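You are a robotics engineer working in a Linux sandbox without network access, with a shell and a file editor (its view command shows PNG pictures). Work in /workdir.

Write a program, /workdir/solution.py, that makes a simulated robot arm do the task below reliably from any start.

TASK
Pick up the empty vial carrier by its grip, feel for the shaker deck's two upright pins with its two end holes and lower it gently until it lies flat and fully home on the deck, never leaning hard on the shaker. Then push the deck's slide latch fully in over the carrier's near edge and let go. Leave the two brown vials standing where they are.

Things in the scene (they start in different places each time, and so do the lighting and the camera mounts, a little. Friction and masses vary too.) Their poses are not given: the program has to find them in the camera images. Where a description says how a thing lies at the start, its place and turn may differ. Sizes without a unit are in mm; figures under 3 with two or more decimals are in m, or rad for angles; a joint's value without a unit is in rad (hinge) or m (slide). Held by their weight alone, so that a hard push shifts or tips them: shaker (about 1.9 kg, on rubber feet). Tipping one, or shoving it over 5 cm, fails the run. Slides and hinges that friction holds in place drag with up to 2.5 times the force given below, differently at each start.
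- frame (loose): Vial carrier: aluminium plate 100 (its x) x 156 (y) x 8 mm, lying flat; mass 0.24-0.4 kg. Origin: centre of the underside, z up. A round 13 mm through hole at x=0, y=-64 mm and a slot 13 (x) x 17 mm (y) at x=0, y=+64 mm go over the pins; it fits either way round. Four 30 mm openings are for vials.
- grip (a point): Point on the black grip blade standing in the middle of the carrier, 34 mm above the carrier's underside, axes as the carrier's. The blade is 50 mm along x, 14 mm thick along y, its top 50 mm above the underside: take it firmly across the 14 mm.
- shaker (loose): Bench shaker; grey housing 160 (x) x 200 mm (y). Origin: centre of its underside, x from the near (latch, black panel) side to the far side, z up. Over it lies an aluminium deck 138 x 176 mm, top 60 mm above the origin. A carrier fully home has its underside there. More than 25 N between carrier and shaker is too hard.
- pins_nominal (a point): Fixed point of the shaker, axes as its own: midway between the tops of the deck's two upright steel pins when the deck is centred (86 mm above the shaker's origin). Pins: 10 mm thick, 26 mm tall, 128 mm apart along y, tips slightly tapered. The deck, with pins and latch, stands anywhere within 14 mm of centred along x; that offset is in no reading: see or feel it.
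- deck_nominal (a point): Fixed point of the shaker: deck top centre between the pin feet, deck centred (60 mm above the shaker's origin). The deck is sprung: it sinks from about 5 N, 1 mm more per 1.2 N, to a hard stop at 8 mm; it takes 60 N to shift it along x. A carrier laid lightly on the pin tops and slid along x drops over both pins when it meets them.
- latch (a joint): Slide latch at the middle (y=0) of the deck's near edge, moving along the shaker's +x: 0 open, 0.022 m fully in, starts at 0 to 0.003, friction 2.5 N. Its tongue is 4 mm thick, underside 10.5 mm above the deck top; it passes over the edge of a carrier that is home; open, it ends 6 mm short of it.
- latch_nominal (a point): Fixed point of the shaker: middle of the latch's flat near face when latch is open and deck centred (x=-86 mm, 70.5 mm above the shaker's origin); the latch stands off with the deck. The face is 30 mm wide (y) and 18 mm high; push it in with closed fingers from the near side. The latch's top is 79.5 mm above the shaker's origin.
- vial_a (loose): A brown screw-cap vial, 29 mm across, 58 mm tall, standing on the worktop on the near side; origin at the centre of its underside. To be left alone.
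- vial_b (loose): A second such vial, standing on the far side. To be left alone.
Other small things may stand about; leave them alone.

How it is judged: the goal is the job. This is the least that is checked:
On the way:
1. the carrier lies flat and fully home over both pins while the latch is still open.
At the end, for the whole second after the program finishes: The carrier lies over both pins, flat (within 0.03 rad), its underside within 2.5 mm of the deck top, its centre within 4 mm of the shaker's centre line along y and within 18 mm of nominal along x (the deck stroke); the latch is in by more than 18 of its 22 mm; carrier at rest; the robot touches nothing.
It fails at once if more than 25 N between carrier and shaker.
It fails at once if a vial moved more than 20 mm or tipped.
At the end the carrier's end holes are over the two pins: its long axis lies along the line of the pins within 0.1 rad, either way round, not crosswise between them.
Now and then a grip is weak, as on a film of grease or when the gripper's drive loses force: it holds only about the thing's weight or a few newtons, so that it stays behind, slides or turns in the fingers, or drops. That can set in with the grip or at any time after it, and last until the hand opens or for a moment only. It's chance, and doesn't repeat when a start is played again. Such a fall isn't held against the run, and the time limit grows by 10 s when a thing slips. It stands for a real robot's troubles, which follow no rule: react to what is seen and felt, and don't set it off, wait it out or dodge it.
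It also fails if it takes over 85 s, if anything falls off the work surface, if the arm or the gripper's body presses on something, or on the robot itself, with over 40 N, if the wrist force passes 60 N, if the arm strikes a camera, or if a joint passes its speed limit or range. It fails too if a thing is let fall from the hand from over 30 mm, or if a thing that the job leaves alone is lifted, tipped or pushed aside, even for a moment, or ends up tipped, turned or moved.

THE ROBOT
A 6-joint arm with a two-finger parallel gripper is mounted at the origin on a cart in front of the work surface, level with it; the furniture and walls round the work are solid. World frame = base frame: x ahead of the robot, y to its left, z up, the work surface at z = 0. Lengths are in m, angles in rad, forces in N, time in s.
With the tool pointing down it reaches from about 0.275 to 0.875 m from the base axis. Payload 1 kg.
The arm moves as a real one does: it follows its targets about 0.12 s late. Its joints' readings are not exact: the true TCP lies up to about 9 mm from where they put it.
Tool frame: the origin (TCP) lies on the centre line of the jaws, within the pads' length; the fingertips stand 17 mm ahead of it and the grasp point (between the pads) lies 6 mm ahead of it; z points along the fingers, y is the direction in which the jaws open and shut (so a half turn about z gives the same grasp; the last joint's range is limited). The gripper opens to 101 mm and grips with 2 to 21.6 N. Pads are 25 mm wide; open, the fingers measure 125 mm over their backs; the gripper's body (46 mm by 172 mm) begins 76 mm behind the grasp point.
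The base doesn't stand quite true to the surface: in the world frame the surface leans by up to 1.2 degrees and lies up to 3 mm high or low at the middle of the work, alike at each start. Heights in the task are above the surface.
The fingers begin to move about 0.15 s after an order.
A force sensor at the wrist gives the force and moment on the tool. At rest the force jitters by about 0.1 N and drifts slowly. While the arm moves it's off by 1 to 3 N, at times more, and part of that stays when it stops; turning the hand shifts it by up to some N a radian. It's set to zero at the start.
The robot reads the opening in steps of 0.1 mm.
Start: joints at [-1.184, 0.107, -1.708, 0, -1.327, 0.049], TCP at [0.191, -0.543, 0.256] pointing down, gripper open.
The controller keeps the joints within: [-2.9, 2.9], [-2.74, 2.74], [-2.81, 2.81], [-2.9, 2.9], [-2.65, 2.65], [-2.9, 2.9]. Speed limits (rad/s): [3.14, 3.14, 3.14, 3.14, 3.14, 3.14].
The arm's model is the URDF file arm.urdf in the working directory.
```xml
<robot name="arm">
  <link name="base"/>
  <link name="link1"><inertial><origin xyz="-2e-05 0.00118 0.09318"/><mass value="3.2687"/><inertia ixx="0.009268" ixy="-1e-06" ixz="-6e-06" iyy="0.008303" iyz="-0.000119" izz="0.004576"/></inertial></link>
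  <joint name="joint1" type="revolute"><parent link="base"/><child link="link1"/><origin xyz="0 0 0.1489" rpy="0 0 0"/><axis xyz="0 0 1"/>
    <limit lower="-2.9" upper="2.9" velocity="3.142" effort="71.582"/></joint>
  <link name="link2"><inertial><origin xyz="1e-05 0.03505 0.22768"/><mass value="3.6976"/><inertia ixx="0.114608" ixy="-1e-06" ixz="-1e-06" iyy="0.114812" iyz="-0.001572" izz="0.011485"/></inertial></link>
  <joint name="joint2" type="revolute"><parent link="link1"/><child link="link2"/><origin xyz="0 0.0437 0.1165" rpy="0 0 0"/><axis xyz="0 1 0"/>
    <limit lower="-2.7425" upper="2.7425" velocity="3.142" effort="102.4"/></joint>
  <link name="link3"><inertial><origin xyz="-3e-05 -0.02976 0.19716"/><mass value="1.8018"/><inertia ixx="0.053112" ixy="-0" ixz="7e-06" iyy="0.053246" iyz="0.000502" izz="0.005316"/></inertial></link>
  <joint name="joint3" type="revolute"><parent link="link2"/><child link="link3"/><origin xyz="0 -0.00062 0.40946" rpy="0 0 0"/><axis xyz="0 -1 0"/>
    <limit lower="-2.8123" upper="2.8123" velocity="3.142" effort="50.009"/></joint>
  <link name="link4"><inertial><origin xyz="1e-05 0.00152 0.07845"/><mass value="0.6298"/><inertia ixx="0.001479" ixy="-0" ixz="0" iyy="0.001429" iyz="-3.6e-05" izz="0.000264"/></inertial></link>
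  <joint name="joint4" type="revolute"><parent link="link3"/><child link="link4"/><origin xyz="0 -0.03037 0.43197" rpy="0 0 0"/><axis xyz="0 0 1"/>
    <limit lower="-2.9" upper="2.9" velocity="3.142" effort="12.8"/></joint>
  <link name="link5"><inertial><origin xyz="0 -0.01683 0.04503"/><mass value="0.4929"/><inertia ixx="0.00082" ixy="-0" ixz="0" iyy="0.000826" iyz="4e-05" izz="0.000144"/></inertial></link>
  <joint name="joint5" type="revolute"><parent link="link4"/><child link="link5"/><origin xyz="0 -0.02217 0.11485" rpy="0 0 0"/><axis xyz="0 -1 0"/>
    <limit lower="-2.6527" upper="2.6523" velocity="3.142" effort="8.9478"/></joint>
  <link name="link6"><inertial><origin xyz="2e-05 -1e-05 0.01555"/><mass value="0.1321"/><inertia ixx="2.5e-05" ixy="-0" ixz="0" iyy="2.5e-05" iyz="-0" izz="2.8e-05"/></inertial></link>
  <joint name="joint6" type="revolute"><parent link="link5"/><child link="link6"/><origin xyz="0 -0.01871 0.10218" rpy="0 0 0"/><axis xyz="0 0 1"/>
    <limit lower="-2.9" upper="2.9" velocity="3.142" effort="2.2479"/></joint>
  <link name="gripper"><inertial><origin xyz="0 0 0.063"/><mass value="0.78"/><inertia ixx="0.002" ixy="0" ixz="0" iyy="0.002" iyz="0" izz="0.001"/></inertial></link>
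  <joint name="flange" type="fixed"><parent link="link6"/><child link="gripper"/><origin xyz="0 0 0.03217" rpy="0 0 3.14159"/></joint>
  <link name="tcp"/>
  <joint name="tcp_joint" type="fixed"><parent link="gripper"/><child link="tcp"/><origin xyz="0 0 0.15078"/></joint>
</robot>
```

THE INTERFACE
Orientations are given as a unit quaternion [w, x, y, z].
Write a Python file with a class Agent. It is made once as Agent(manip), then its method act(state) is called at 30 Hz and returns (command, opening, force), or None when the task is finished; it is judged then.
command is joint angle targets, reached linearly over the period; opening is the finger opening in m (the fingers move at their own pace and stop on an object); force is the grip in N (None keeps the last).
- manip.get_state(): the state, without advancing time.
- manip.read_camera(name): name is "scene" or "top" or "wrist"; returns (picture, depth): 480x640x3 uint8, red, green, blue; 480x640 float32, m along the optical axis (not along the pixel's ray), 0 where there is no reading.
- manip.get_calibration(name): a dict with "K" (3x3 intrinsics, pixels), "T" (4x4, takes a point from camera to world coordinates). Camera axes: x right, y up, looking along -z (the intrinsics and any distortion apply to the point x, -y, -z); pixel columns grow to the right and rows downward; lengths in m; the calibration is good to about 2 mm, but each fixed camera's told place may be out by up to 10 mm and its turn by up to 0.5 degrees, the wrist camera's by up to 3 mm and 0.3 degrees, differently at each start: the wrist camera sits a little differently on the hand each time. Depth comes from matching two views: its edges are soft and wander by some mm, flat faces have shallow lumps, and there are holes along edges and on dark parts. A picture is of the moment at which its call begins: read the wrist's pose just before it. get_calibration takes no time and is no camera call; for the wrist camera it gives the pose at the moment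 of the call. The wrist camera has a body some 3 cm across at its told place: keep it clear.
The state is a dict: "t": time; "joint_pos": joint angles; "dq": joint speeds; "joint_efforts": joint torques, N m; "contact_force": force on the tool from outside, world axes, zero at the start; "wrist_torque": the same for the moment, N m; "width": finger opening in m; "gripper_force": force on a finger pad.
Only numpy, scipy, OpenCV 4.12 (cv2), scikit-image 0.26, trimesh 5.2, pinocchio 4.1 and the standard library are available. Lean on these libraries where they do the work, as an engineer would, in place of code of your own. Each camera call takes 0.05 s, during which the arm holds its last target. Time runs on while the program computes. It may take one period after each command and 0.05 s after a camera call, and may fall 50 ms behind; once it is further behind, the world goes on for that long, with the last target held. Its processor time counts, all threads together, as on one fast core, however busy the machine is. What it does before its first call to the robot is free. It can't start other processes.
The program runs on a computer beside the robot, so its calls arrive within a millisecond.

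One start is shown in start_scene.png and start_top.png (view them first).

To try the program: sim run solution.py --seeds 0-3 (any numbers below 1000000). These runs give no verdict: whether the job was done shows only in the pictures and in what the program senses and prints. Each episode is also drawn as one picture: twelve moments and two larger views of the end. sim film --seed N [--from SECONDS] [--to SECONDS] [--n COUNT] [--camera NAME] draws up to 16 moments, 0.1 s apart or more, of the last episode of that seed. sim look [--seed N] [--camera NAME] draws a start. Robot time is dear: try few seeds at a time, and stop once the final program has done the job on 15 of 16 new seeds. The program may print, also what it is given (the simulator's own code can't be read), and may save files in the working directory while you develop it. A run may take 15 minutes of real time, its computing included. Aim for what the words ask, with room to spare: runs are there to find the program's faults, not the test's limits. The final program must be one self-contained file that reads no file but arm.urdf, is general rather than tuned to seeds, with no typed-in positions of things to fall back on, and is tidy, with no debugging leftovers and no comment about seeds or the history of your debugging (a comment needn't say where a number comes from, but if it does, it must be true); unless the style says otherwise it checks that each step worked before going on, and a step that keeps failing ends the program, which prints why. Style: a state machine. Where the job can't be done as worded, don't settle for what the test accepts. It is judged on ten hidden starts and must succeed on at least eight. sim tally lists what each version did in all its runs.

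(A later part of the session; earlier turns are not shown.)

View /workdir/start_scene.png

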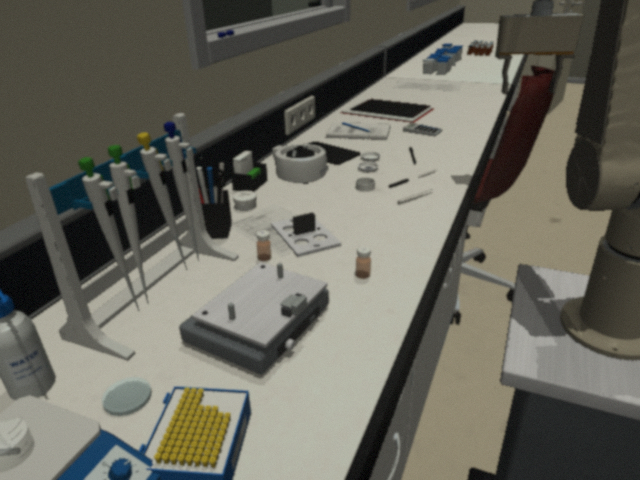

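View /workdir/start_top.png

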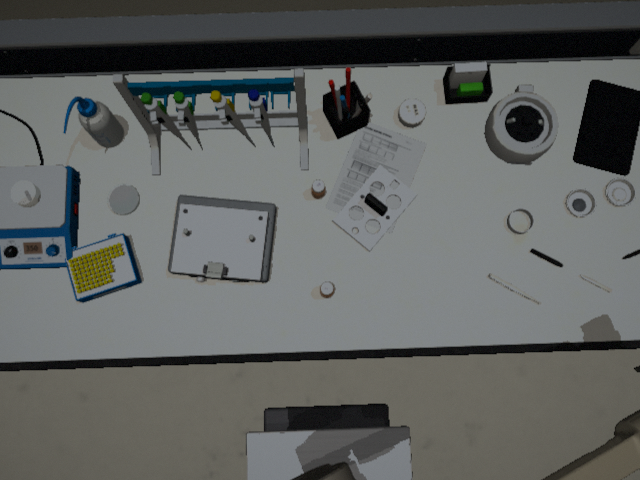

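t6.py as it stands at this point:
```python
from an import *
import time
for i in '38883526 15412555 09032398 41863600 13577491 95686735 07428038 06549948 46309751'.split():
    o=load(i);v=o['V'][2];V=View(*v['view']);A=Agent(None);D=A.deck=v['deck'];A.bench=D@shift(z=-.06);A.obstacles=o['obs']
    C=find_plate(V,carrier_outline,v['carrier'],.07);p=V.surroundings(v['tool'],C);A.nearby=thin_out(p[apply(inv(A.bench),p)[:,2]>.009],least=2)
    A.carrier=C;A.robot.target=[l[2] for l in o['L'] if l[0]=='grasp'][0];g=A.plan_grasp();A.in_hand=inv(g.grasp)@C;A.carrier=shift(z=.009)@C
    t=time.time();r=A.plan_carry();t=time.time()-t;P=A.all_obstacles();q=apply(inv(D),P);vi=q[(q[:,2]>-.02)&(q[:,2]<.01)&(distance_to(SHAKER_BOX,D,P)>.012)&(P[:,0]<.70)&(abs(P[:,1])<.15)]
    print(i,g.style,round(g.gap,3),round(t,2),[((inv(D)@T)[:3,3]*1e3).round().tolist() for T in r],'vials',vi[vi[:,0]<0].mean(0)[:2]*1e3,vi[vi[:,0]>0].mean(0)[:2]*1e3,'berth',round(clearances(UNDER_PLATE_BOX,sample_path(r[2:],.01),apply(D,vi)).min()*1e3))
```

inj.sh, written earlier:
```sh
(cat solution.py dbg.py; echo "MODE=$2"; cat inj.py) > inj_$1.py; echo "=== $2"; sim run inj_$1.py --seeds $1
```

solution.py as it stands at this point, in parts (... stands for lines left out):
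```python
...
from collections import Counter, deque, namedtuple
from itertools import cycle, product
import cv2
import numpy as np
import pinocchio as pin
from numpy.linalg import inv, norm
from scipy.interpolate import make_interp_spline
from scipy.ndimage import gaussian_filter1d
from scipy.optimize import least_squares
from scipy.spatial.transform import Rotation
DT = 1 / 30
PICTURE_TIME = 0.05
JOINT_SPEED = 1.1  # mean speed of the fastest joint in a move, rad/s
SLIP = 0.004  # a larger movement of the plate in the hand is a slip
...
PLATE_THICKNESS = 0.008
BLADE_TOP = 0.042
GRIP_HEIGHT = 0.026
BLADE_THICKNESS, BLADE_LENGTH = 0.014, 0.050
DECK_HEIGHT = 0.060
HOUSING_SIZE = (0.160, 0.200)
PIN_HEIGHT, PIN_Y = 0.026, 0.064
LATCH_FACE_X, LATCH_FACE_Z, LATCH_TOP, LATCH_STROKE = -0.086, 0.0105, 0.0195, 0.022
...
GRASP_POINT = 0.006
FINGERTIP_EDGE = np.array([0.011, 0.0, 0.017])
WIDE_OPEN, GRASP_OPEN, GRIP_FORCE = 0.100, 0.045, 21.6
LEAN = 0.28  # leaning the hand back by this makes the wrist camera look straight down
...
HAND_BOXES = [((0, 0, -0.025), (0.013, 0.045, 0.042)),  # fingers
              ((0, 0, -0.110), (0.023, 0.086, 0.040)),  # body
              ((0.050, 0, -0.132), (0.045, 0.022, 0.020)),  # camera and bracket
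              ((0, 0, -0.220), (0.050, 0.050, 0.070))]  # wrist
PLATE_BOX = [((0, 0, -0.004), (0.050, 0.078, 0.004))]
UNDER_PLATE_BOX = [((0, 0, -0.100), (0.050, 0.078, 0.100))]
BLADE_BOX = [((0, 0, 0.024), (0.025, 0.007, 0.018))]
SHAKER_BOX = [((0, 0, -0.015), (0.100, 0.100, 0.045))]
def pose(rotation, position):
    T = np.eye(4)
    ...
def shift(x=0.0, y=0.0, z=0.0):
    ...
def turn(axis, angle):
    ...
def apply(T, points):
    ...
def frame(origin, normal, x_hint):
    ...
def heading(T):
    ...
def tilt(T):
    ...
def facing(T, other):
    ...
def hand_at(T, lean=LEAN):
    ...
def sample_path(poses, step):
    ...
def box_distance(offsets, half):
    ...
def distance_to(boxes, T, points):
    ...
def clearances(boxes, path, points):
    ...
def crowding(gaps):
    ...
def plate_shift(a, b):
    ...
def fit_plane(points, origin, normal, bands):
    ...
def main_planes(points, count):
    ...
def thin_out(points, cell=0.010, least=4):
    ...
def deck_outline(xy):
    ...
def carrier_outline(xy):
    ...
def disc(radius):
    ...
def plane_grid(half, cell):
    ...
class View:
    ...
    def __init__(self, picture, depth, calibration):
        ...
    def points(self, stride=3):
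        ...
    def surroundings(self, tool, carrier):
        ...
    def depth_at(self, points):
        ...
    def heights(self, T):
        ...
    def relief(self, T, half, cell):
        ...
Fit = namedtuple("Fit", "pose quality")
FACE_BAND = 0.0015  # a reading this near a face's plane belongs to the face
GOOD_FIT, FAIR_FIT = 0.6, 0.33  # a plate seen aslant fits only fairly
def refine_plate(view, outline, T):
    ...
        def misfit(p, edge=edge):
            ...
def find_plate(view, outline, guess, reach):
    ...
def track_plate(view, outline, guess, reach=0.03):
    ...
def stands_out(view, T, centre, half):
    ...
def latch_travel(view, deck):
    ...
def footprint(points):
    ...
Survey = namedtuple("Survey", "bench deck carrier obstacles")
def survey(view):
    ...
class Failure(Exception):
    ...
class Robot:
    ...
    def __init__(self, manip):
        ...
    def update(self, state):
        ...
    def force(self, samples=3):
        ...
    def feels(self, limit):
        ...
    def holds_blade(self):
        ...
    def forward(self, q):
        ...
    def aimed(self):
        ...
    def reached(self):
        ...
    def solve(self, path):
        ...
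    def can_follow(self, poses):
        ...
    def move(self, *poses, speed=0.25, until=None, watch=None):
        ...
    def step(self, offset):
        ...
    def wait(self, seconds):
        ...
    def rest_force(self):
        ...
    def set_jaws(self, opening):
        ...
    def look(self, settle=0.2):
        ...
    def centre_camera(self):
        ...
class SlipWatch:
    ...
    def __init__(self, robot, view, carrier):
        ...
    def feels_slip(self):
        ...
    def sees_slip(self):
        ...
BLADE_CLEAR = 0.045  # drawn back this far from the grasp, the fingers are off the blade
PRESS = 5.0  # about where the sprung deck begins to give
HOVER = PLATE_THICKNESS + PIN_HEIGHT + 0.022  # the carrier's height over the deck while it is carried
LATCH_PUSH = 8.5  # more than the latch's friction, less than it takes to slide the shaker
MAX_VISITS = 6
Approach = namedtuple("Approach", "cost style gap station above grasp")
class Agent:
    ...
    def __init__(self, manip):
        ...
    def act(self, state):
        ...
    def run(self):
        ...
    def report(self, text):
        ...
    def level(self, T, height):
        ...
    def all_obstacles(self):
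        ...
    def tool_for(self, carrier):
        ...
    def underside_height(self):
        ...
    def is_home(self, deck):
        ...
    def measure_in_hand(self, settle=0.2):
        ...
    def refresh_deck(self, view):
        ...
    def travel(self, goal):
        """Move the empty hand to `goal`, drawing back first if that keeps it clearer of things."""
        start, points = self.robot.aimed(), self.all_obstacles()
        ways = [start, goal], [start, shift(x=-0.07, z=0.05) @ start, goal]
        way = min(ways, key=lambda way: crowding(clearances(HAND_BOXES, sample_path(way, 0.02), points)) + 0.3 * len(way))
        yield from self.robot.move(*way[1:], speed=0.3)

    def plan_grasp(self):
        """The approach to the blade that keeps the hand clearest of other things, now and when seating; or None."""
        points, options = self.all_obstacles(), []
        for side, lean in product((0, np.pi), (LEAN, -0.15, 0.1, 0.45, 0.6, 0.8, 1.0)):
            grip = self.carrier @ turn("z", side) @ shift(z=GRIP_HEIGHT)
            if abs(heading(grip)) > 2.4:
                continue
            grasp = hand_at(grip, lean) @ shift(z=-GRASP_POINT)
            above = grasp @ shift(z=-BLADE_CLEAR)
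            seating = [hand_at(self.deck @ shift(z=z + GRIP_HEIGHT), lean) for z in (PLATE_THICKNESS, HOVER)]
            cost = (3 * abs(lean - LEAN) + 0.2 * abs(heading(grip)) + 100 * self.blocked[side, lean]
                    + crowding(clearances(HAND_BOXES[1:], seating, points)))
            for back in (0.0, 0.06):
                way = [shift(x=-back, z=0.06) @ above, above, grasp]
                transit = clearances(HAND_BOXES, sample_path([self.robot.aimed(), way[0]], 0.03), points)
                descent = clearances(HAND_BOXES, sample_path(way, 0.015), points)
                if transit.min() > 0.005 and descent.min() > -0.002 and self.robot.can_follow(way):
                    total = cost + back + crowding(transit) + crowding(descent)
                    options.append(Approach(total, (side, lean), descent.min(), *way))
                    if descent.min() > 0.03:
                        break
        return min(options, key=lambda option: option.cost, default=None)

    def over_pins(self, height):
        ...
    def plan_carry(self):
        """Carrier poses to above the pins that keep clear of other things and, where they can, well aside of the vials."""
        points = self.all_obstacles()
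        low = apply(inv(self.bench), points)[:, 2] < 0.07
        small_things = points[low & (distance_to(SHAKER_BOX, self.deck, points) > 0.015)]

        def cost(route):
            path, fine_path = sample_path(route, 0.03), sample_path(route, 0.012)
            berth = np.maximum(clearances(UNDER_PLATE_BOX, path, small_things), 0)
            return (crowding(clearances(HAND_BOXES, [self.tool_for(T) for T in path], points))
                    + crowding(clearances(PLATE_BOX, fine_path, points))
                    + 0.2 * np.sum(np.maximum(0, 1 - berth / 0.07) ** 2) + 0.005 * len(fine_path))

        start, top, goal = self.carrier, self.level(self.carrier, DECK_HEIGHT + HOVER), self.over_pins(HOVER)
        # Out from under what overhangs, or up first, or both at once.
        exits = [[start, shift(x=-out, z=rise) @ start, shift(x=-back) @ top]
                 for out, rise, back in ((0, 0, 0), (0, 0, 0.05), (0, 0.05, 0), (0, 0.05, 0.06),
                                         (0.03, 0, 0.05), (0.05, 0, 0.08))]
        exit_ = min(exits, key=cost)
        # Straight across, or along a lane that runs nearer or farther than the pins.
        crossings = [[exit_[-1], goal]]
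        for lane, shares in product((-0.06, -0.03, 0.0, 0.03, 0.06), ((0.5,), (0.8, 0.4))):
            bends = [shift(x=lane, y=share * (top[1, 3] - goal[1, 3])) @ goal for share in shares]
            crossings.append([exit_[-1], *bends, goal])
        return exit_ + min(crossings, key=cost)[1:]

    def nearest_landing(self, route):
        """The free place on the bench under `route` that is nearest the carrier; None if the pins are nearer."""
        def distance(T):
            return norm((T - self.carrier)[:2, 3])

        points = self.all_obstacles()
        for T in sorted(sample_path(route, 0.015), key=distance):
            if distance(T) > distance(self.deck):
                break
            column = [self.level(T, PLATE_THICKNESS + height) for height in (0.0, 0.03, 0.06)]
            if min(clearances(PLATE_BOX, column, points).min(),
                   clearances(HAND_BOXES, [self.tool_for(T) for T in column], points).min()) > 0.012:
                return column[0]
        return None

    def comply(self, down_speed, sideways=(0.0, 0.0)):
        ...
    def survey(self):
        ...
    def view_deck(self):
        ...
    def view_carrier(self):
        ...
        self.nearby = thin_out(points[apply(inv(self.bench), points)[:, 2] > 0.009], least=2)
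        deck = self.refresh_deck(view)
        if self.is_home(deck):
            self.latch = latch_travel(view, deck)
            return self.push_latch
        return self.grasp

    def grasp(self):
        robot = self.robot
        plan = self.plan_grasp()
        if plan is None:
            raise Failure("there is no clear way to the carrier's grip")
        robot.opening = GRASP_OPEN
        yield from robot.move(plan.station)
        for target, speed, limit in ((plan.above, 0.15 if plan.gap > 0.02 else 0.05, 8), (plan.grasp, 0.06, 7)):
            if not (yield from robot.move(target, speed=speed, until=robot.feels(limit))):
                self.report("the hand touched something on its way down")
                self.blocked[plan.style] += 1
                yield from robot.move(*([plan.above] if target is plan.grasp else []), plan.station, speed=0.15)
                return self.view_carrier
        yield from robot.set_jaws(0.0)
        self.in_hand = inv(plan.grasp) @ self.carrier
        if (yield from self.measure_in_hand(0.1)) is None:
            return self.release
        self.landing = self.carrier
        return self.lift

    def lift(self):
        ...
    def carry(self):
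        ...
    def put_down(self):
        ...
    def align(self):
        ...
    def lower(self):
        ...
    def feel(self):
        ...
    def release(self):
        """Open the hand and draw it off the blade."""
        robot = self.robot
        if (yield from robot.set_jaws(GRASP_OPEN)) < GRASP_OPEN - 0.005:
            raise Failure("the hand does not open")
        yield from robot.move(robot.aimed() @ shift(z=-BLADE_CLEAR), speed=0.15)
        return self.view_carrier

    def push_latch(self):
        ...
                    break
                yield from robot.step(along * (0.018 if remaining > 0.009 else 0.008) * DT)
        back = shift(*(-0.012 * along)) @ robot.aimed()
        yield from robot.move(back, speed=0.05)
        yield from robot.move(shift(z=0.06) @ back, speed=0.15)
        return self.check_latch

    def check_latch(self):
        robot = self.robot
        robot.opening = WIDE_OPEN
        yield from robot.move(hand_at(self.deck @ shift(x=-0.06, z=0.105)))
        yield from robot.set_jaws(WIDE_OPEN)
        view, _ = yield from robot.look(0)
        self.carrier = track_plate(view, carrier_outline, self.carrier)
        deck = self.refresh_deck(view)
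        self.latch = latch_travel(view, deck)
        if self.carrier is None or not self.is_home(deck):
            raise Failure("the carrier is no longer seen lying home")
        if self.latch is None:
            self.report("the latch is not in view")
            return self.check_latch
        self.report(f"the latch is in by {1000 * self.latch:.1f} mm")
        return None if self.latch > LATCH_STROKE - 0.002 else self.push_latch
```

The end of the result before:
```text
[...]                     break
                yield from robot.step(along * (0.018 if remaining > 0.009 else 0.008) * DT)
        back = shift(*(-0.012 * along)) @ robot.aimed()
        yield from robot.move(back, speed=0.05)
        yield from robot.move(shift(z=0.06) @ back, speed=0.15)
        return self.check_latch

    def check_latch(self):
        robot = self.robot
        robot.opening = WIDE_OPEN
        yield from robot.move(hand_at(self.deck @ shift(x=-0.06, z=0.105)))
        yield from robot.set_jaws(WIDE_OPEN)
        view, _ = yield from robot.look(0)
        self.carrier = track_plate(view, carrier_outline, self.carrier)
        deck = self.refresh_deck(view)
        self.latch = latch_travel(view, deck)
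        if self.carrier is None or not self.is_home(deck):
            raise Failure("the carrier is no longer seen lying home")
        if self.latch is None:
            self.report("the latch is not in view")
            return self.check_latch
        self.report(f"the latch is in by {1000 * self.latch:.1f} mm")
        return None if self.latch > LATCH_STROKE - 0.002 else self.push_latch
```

```bash
cd /workdir; python3 - <<'E'
def rep(a,b,new):
    global s
    i=s.index(a);j=s.index(b,i);s=s[:i]+new+s[j:]
def sub(a,b):
    global s
    assert a in s,a
    s=s.replace(a,b)
s=open('p2.py').read()
rep("        exit_ = min(exits","    def nearest_landing",'''        # Straight across, or along a lane that runs nearer or farther than the pins.
        crossings = [[goal]]
        for lane, shares in product((-0.06, -0.03, 0.0, 0.03, 0.06), ((0.5,), (0.8, 0.4))):
            bends = [shift(x=lane, y=share * (top[1, 3] - goal[1, 3])) @ goal for share in shares]
            crossings.append([self.level(T, DECK_HEIGHT + HOVER) for T in bends] + [goal])
        crossing = min(crossings, key=lambda poses: cost([top] + poses))
        return min(exits, key=lambda poses: cost(poses + crossing[:1])) + crossing

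''')
rep("        ways = [start, goal]","    def plan_grasp",'''        ways = [start, goal], [start, shift(x=-0.07, z=0.05) @ start, goal]
        costs = [crowding(clearances(HAND_BOXES, sample_path(way, 0.02), points)) + 0.3 * len(way) for way in ways]
        yield from self.robot.move(*ways[np.argmin(costs)][1:], speed=0.3)

''')
sub("that keep clear of other things and, where they can, well aside of the vials.","that keep clear of other things and, if they can, well aside of the vials.")
sub('''            raise Failure("the hand does not open")''','''            self.report("the hand has not opened")
            return self.release''')
sub("    def grasp(self):\n",'    def grasp(self):\n        """Close the fingers across the blade and measure how the carrier sits in them."""\n')
sub("    def check_latch(self):\n",'    def check_latch(self):\n        """Stand clear and see that the latch is in and the carrier still home."""\n')
open('p2.py','w').write(s)
E
cat p1.py p2.py > solution.py; awk 'length>120{print FILENAME": "FNR}' solution.py; OMP_NUM_THREADS=1 python3 t6.py 2>/dev/null; sim run solution.py --seeds 100-107 | grep -v drawn
```

```text
38883526 (3.141592653589793, 0.28) 0.036 0.17 [[119.0, -256.0, -44.0], [70.0, -264.0, -43.0], [40.0, -269.0, 58.0], [23.0, -134.0, 56.0], [0.0, -0.0, 56.0]] vials [ -78.5 -149.9] [ 124.  -137.2] berth 3
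15412555 (0, 0.28) 0.093 0.16 [[62.0, -344.0, -41.0], [32.0, -350.0, -40.0], [13.0, -354.0, 57.0], [-4.0, -286.0, 56.0], [-31.0, -149.0, 56.0], [0.0, 0.0, 56.0]] vials [-142.3 -269.1] [  80.  -217.8] berth 21
09032398 (3.141592653589793, 0.28) 0.07 0.14 [[-49.0, 339.0, -42.0], [-79.0, 339.0, -41.0], [-99.0, 340.0, 57.0], [66.0, 269.0, 56.0], [63.0, 134.0, 56.0], [0.0, -0.0, 56.0]] vials [-55.2 220.5] [nan nan] berth -6
41863600 (3.141592653589793, 0.28) 0.013 0.17 [[108.0, 279.0, -43.0], [58.0, 274.0, -42.0], [28.0, 271.0, 58.0], [16.0, 136.0, 56.0], [-0.0, 0.0, 56.0]] vials [-104.4  149.3] [146.7 114.3] berth 38
13577491 (0, 0.28) 0.108 0.16 [[-34.0, -277.0, -42.0], [-34.0, -277.0, -42.0], [-34.0, -277.0, 56.0], [13.0, -220.0, 56.0], [6.0, -110.0, 56.0], [0.0, 0.0, 56.0]] vials [-107. -134.] [130.6 -98.3] berth 41
95686735 (0, 0.28) 0.076 0.14 [[13.0, 286.0, -41.0], [-17.0, 283.0, -41.0], [-37.0, 281.0, 57.0], [-16.0, 140.0, 56.0], [0.0, 0.0, 56.0]] vials [-101.7  161.3] [ 90. 160.] berth 23
07428038 (3.141592653589793, 0.28) 0.031 0.19 [[109.0, 307.0, -43.0], [110.0, 308.0, 7.0], [109.0, 307.0, 56.0], [0.0, 0.0, 56.0]] vials [-116.2  158.9] [156.1  22.4] berth 74
06549948 (3.141592653589793, 0.28) 0.131 0.12 [[67.0, -317.0, -42.0], [67.0, -317.0, -42.0], [17.0, -326.0, 57.0], [28.0, -159.0, 56.0], [-0.0, 0.0, 56.0]] vials [ -92.9 -160.3] [126.5 -78.7] berth 39
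46309751 (3.141592653589793, 0.28) 0.09 0.15 [[-77.0, -449.0, -43.0], [-76.0, -448.0, 7.0], [-77.0, -449.0, 56.0], [-83.0, -220.0, 56.0], [0.0, -0.0, 56.0]] vials [-175.9 -231. ] [  34.1 -237.5] berth 32
seed 100: ran (34.23 s, 0.78 s of it while the program computed)
  peaks (forces smoothed over 0.04 s; joint_speed as a share of its limit): {'wrist_N': 10.66, 'joint_speed': 0.58}
  printed:
      0.0 s  survey
      0.0 s  view_deck
      3.5 s  view_carrier
      5.8 s  grasp
     10.8 s  lift
     11.8 s  carry
     16.6 s  align
     18.2 s  lower
     22.2 s  release
     23.7 s  view_carrier
     24.5 s  push_latch
     31.8 s  check_latch
     32.9 s  the latch is in by 22.5 mm
     32.9 s  done: the carrier is home and the latch is in
seed 101: ran (32.72 s, 0.9 s of it while the program computed)
  peaks (forces smoothed over 0.04 s; joint_speed as a share of its limit): {'wrist_N': 10.52, 'joint_speed': 0.57}
  printed:
      0.0 s  survey
      0.0 s  view_deck
      2.8 s  view_carrier
      4.6 s  grasp
      9.5 s  lift
     10.5 s  carry
     14.6 s  align
     16.2 s  lower
     20.2 s  release
     21.7 s  view_carrier
     22.6 s  push_latch
     30.2 s  check_latch
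     31.3 s  the latch is in by 21.8 mm
     31.3 s  done: the carrier is home and the latch is in
seed 102: ran (30.87 s, 0.75 s of it while the program computed)
  peaks (forces smoothed over 0.04 s; joint_speed as a share of its limit): {'wrist_N': 10.32, 'joint_speed': 0.41}
  printed:
      0.0 s  survey
      0.0 s  view_deck
      3.3 s  view_carrier
      5.2 s  grasp
      9.3 s  lift
     10.3 s  carry
     13.4 s  align
     15.0 s  lower
     19.0 s  release
     20.5 s  view_carrier
     21.3 s  push_latch
     28.4 s  check_latch
     29.5 s  the latch is in by 22.4 mm
     29.5 s  done: the carrier is home and the latch is in
seed 103: ran (33.65 s, 0.95 s of it while the program computed)
  peaks (forces smoothed over 0.04 s; joint_speed as a share of its limit): {'wrist_N': 9.75, 'joint_speed': 0.43}
  printed:
      0.0 s  survey
      0.0 s  view_deck
      2.8 s  view_carrier
      4.5 s  grasp
     11.0 s  lift
     12.0 s  carry
     15.0 s  align
     17.4 s  lower
     21.4 s  release
     22.9 s  view_carrier
     23.8 s  push_latch
     31.1 s  check_latch
     32.2 s  the latch is in by 22.0 mm
     32.2 s  done: the carrier is home and the latch is in
seed 104: ran (32.71 s, 0.81 s of it while the program computed)
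  peaks (forces smoothed over 0.04 s; joint_speed as a share of its limit): {'wrist_N': 10.51, 'joint_speed': 0.46}
  printed:
      0.0 s  survey
      0.0 s  view_deck
      3.4 s  view_carrier
      5.7 s  grasp
      9.7 s  lift
     10.7 s  carry
     14.7 s  align
     16.3 s  lower
     20.4 s  release
     21.9 s  view_carrier
     22.7 s  push_latch
     30.2 s  check_latch
     31.3 s  the latch is in by 22.4 mm
     31.3 s  done: the carrier is home and the latch is in
seed 105: ran (32.62 s, 0.9 s of it while the program computed)
  peaks (forces smoothed over 0.04 s; joint_speed as a share of its limit): {'wrist_N': 10.67, 'joint_speed': 0.44}
  printed:
      0.0 s  survey
      0.0 s  view_deck
      3.4 s  view_carrier
      5.5 s  grasp
     10.3 s  lift
     11.2 s  carry
     14.8 s  align
     16.4 s  lower
     20.4 s  release
     21.9 s  view_carrier
     22.7 s  push_latch
     30.1 s  check_latch
     31.2 s  the latch is in by 21.9 mm
     31.2 s  done: the carrier is home and the latch is in
seed 106: ran (32.1 s, 0.93 s of it while the program computed)
  peaks (forces smoothed over 0.04 s; joint_speed as a share of its limit): {'wrist_N': 11.11, 'joint_speed': 0.57}
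  printed:
      0.0 s  survey
      0.0 s  view_deck
      2.7 s  view_carrier
      4.2 s  grasp
      9.4 s  lift
     10.3 s  carry
     14.3 s  align
     15.9 s  lower
     20.0 s  release
     21.4 s  view_carrier
     22.3 s  push_latch
     29.6 s  check_latch
     30.7 s  the latch is in by 22.5 mm
     30.7 s  done: the carrier is home and the latch is in
seed 107: ran (34.41 s, 0.92 s of it while the program computed)
  peaks (forces smoothed over 0.04 s; joint_speed as a share of its limit): {'wrist_N': 10.19, 'joint_speed': 0.57}
  printed:
      0.0 s  survey
      0.0 s  view_deck
      3.5 s  view_carrier
      5.9 s  grasp
     11.4 s  lift
     12.4 s  carry
     16.5 s  align
     18.2 s  lower
     22.2 s  release
     23.7 s  view_carrier
     24.5 s  push_latch
     31.9 s  check_latch
     33.0 s  the latch is in by 22.5 mm
     33.0 s  done: the carrier is home and the latch is in
8 run
```

```bash
cd /workdir; sim run solution.py --seeds 108-115 > r2.txt; grep -vE "s  (survey|view_deck|view_carrier|grasp|lift|carry|align|lower|release|push_latch|check_latch)$|printed|drawn" r2.txt; sim tally | tail -3; python3 -c "
import cv2,glob,numpy as np
im=[cv2.resize(cv2.imread(sorted(glob.glob(f'pics/film_*_{s}.png'))[-1])[675:,:600],(480,360)) for s in range(100,116)]
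cv2.imwrite('m.png',np.vstack([np.hstack(im[k:k+4]) for k in range(0,16,4)]))"
```

View /workdir/m.png

```text
seed 108: ran (31.51 s, 0.92 s of it while the program computed)
  peaks (forces smoothed over 0.04 s; joint_speed as a share of its limit): {'wrist_N': 10.08, 'joint_speed': 0.4}
     30.1 s  the latch is in by 22.5 mm
     30.1 s  done: the carrier is home and the latch is in
seed 109: ran (32.47 s, 0.89 s of it while the program computed)
  peaks (forces smoothed over 0.04 s; joint_speed as a share of its limit): {'wrist_N': 10.93, 'joint_speed': 0.57}
     31.1 s  the latch is in by 22.7 mm
     31.1 s  done: the carrier is home and the latch is in
seed 110: ran (32.55 s, 0.95 s of it while the program computed)
  peaks (forces smoothed over 0.04 s; joint_speed as a share of its limit): {'wrist_N': 11.02, 'joint_speed': 0.56}
     31.1 s  the latch is in by 22.8 mm
     31.1 s  done: the carrier is home and the latch is in
seed 111: ran (33.19 s, 0.78 s of it while the program computed)
  peaks (forces smoothed over 0.04 s; joint_speed as a share of its limit): {'wrist_N': 10.75, 'joint_speed': 0.47}
     31.8 s  the latch is in by 22.2 mm
     31.8 s  done: the carrier is home and the latch is in
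seed 112: ran (34.39 s, 0.82 s of it while the program computed)
  peaks (forces smoothed over 0.04 s; joint_speed as a share of its limit): {'wrist_N': 10.07, 'joint_speed': 0.57}
     33.0 s  the latch is in by 22.3 mm
     33.0 s  done: the carrier is home and the latch is in
seed 113: ran (31.03 s, 0.78 s of it while the program computed)
  peaks (forces smoothed over 0.04 s; joint_speed as a share of its limit): {'wrist_N': 10.9, 'joint_speed': 0.42}
     29.6 s  the latch is in by 22.3 mm
     29.6 s  done: the carrier is home and the latch is in
seed 114: ran (32.37 s, 0.82 s of it while the program computed)
  peaks (forces smoothed over 0.04 s; joint_speed as a share of its limit): {'wrist_N': 10.79, 'joint_speed': 0.55}
     31.0 s  the latch is in by 22.2 mm
     31.0 s  done: the carrier is home and the latch is in
seed 115: ran (33.32 s, 1.06 s of it while the program computed)
  peaks (forces smoothed over 0.04 s; joint_speed as a share of its limit): {'wrist_N': 10.55, 'joint_speed': 0.57}
     31.9 s  the latch is in by 22.1 mm
     31.9 s  done: the carrier is home and the latch is in
8 run
version 16, inj_2.py: 1 runs, on seeds 2; peak wrist force 11 N, highest fall 17 mm, largest shift of a thing to be left alone 63 mm
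version 17, inj_0.py: 1 runs, on seeds 0; peak wrist force 10 N, highest fall 17 mm, largest shift of a thing to be left alone 0 mm
version 18, solution.py as it stands: 16 runs, on seeds 100-115; peak wrist force 11 N, highest fall 0 mm, largest shift of a thing to be left alone 0 mm
```

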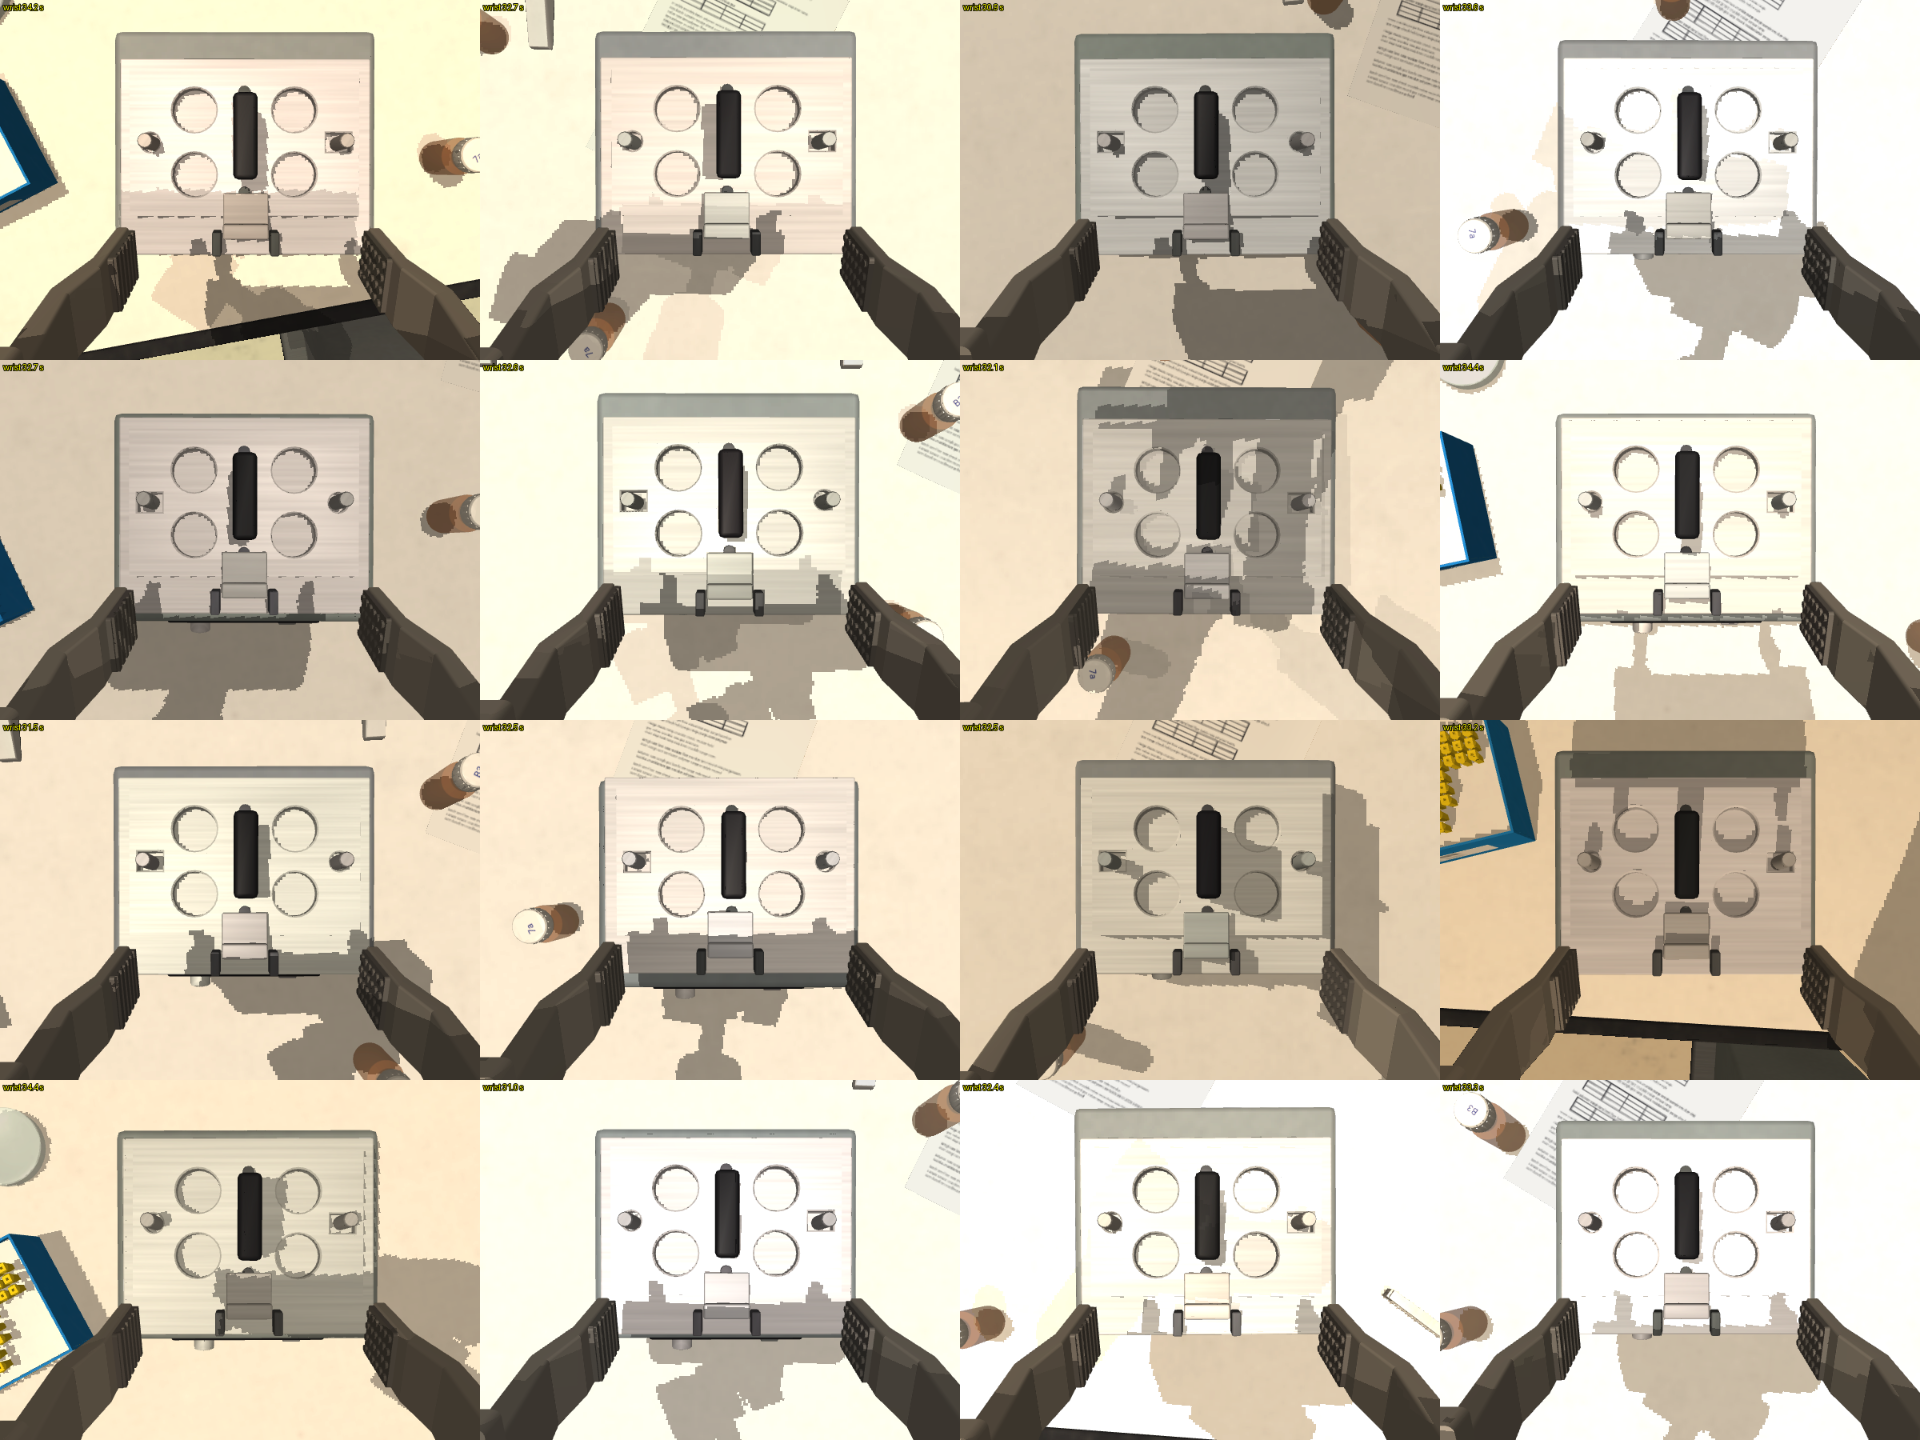

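```bash
cd /workdir; rm -rf d __pycache__ an.py base.py dbg.py dev.py grab.py inj*.py inj.sh look.py p1.py p2.py per.py t[1-6].py u.py m.png m2.png r2.txt; grep -niE "seed|debug|pickle|open\(" solution.py; wc -l solution.py; ls; sim tally | tail -1
```

```text
955 solution.py
arm.urdf
pics
solution.py
start_scene.png
start_top.png
version 18, solution.py as it stands: 16 runs, on seeds 100-115; peak wrist force 11 N, highest fall 0 mm, largest shift of a thing to be left alone 0 mm
```

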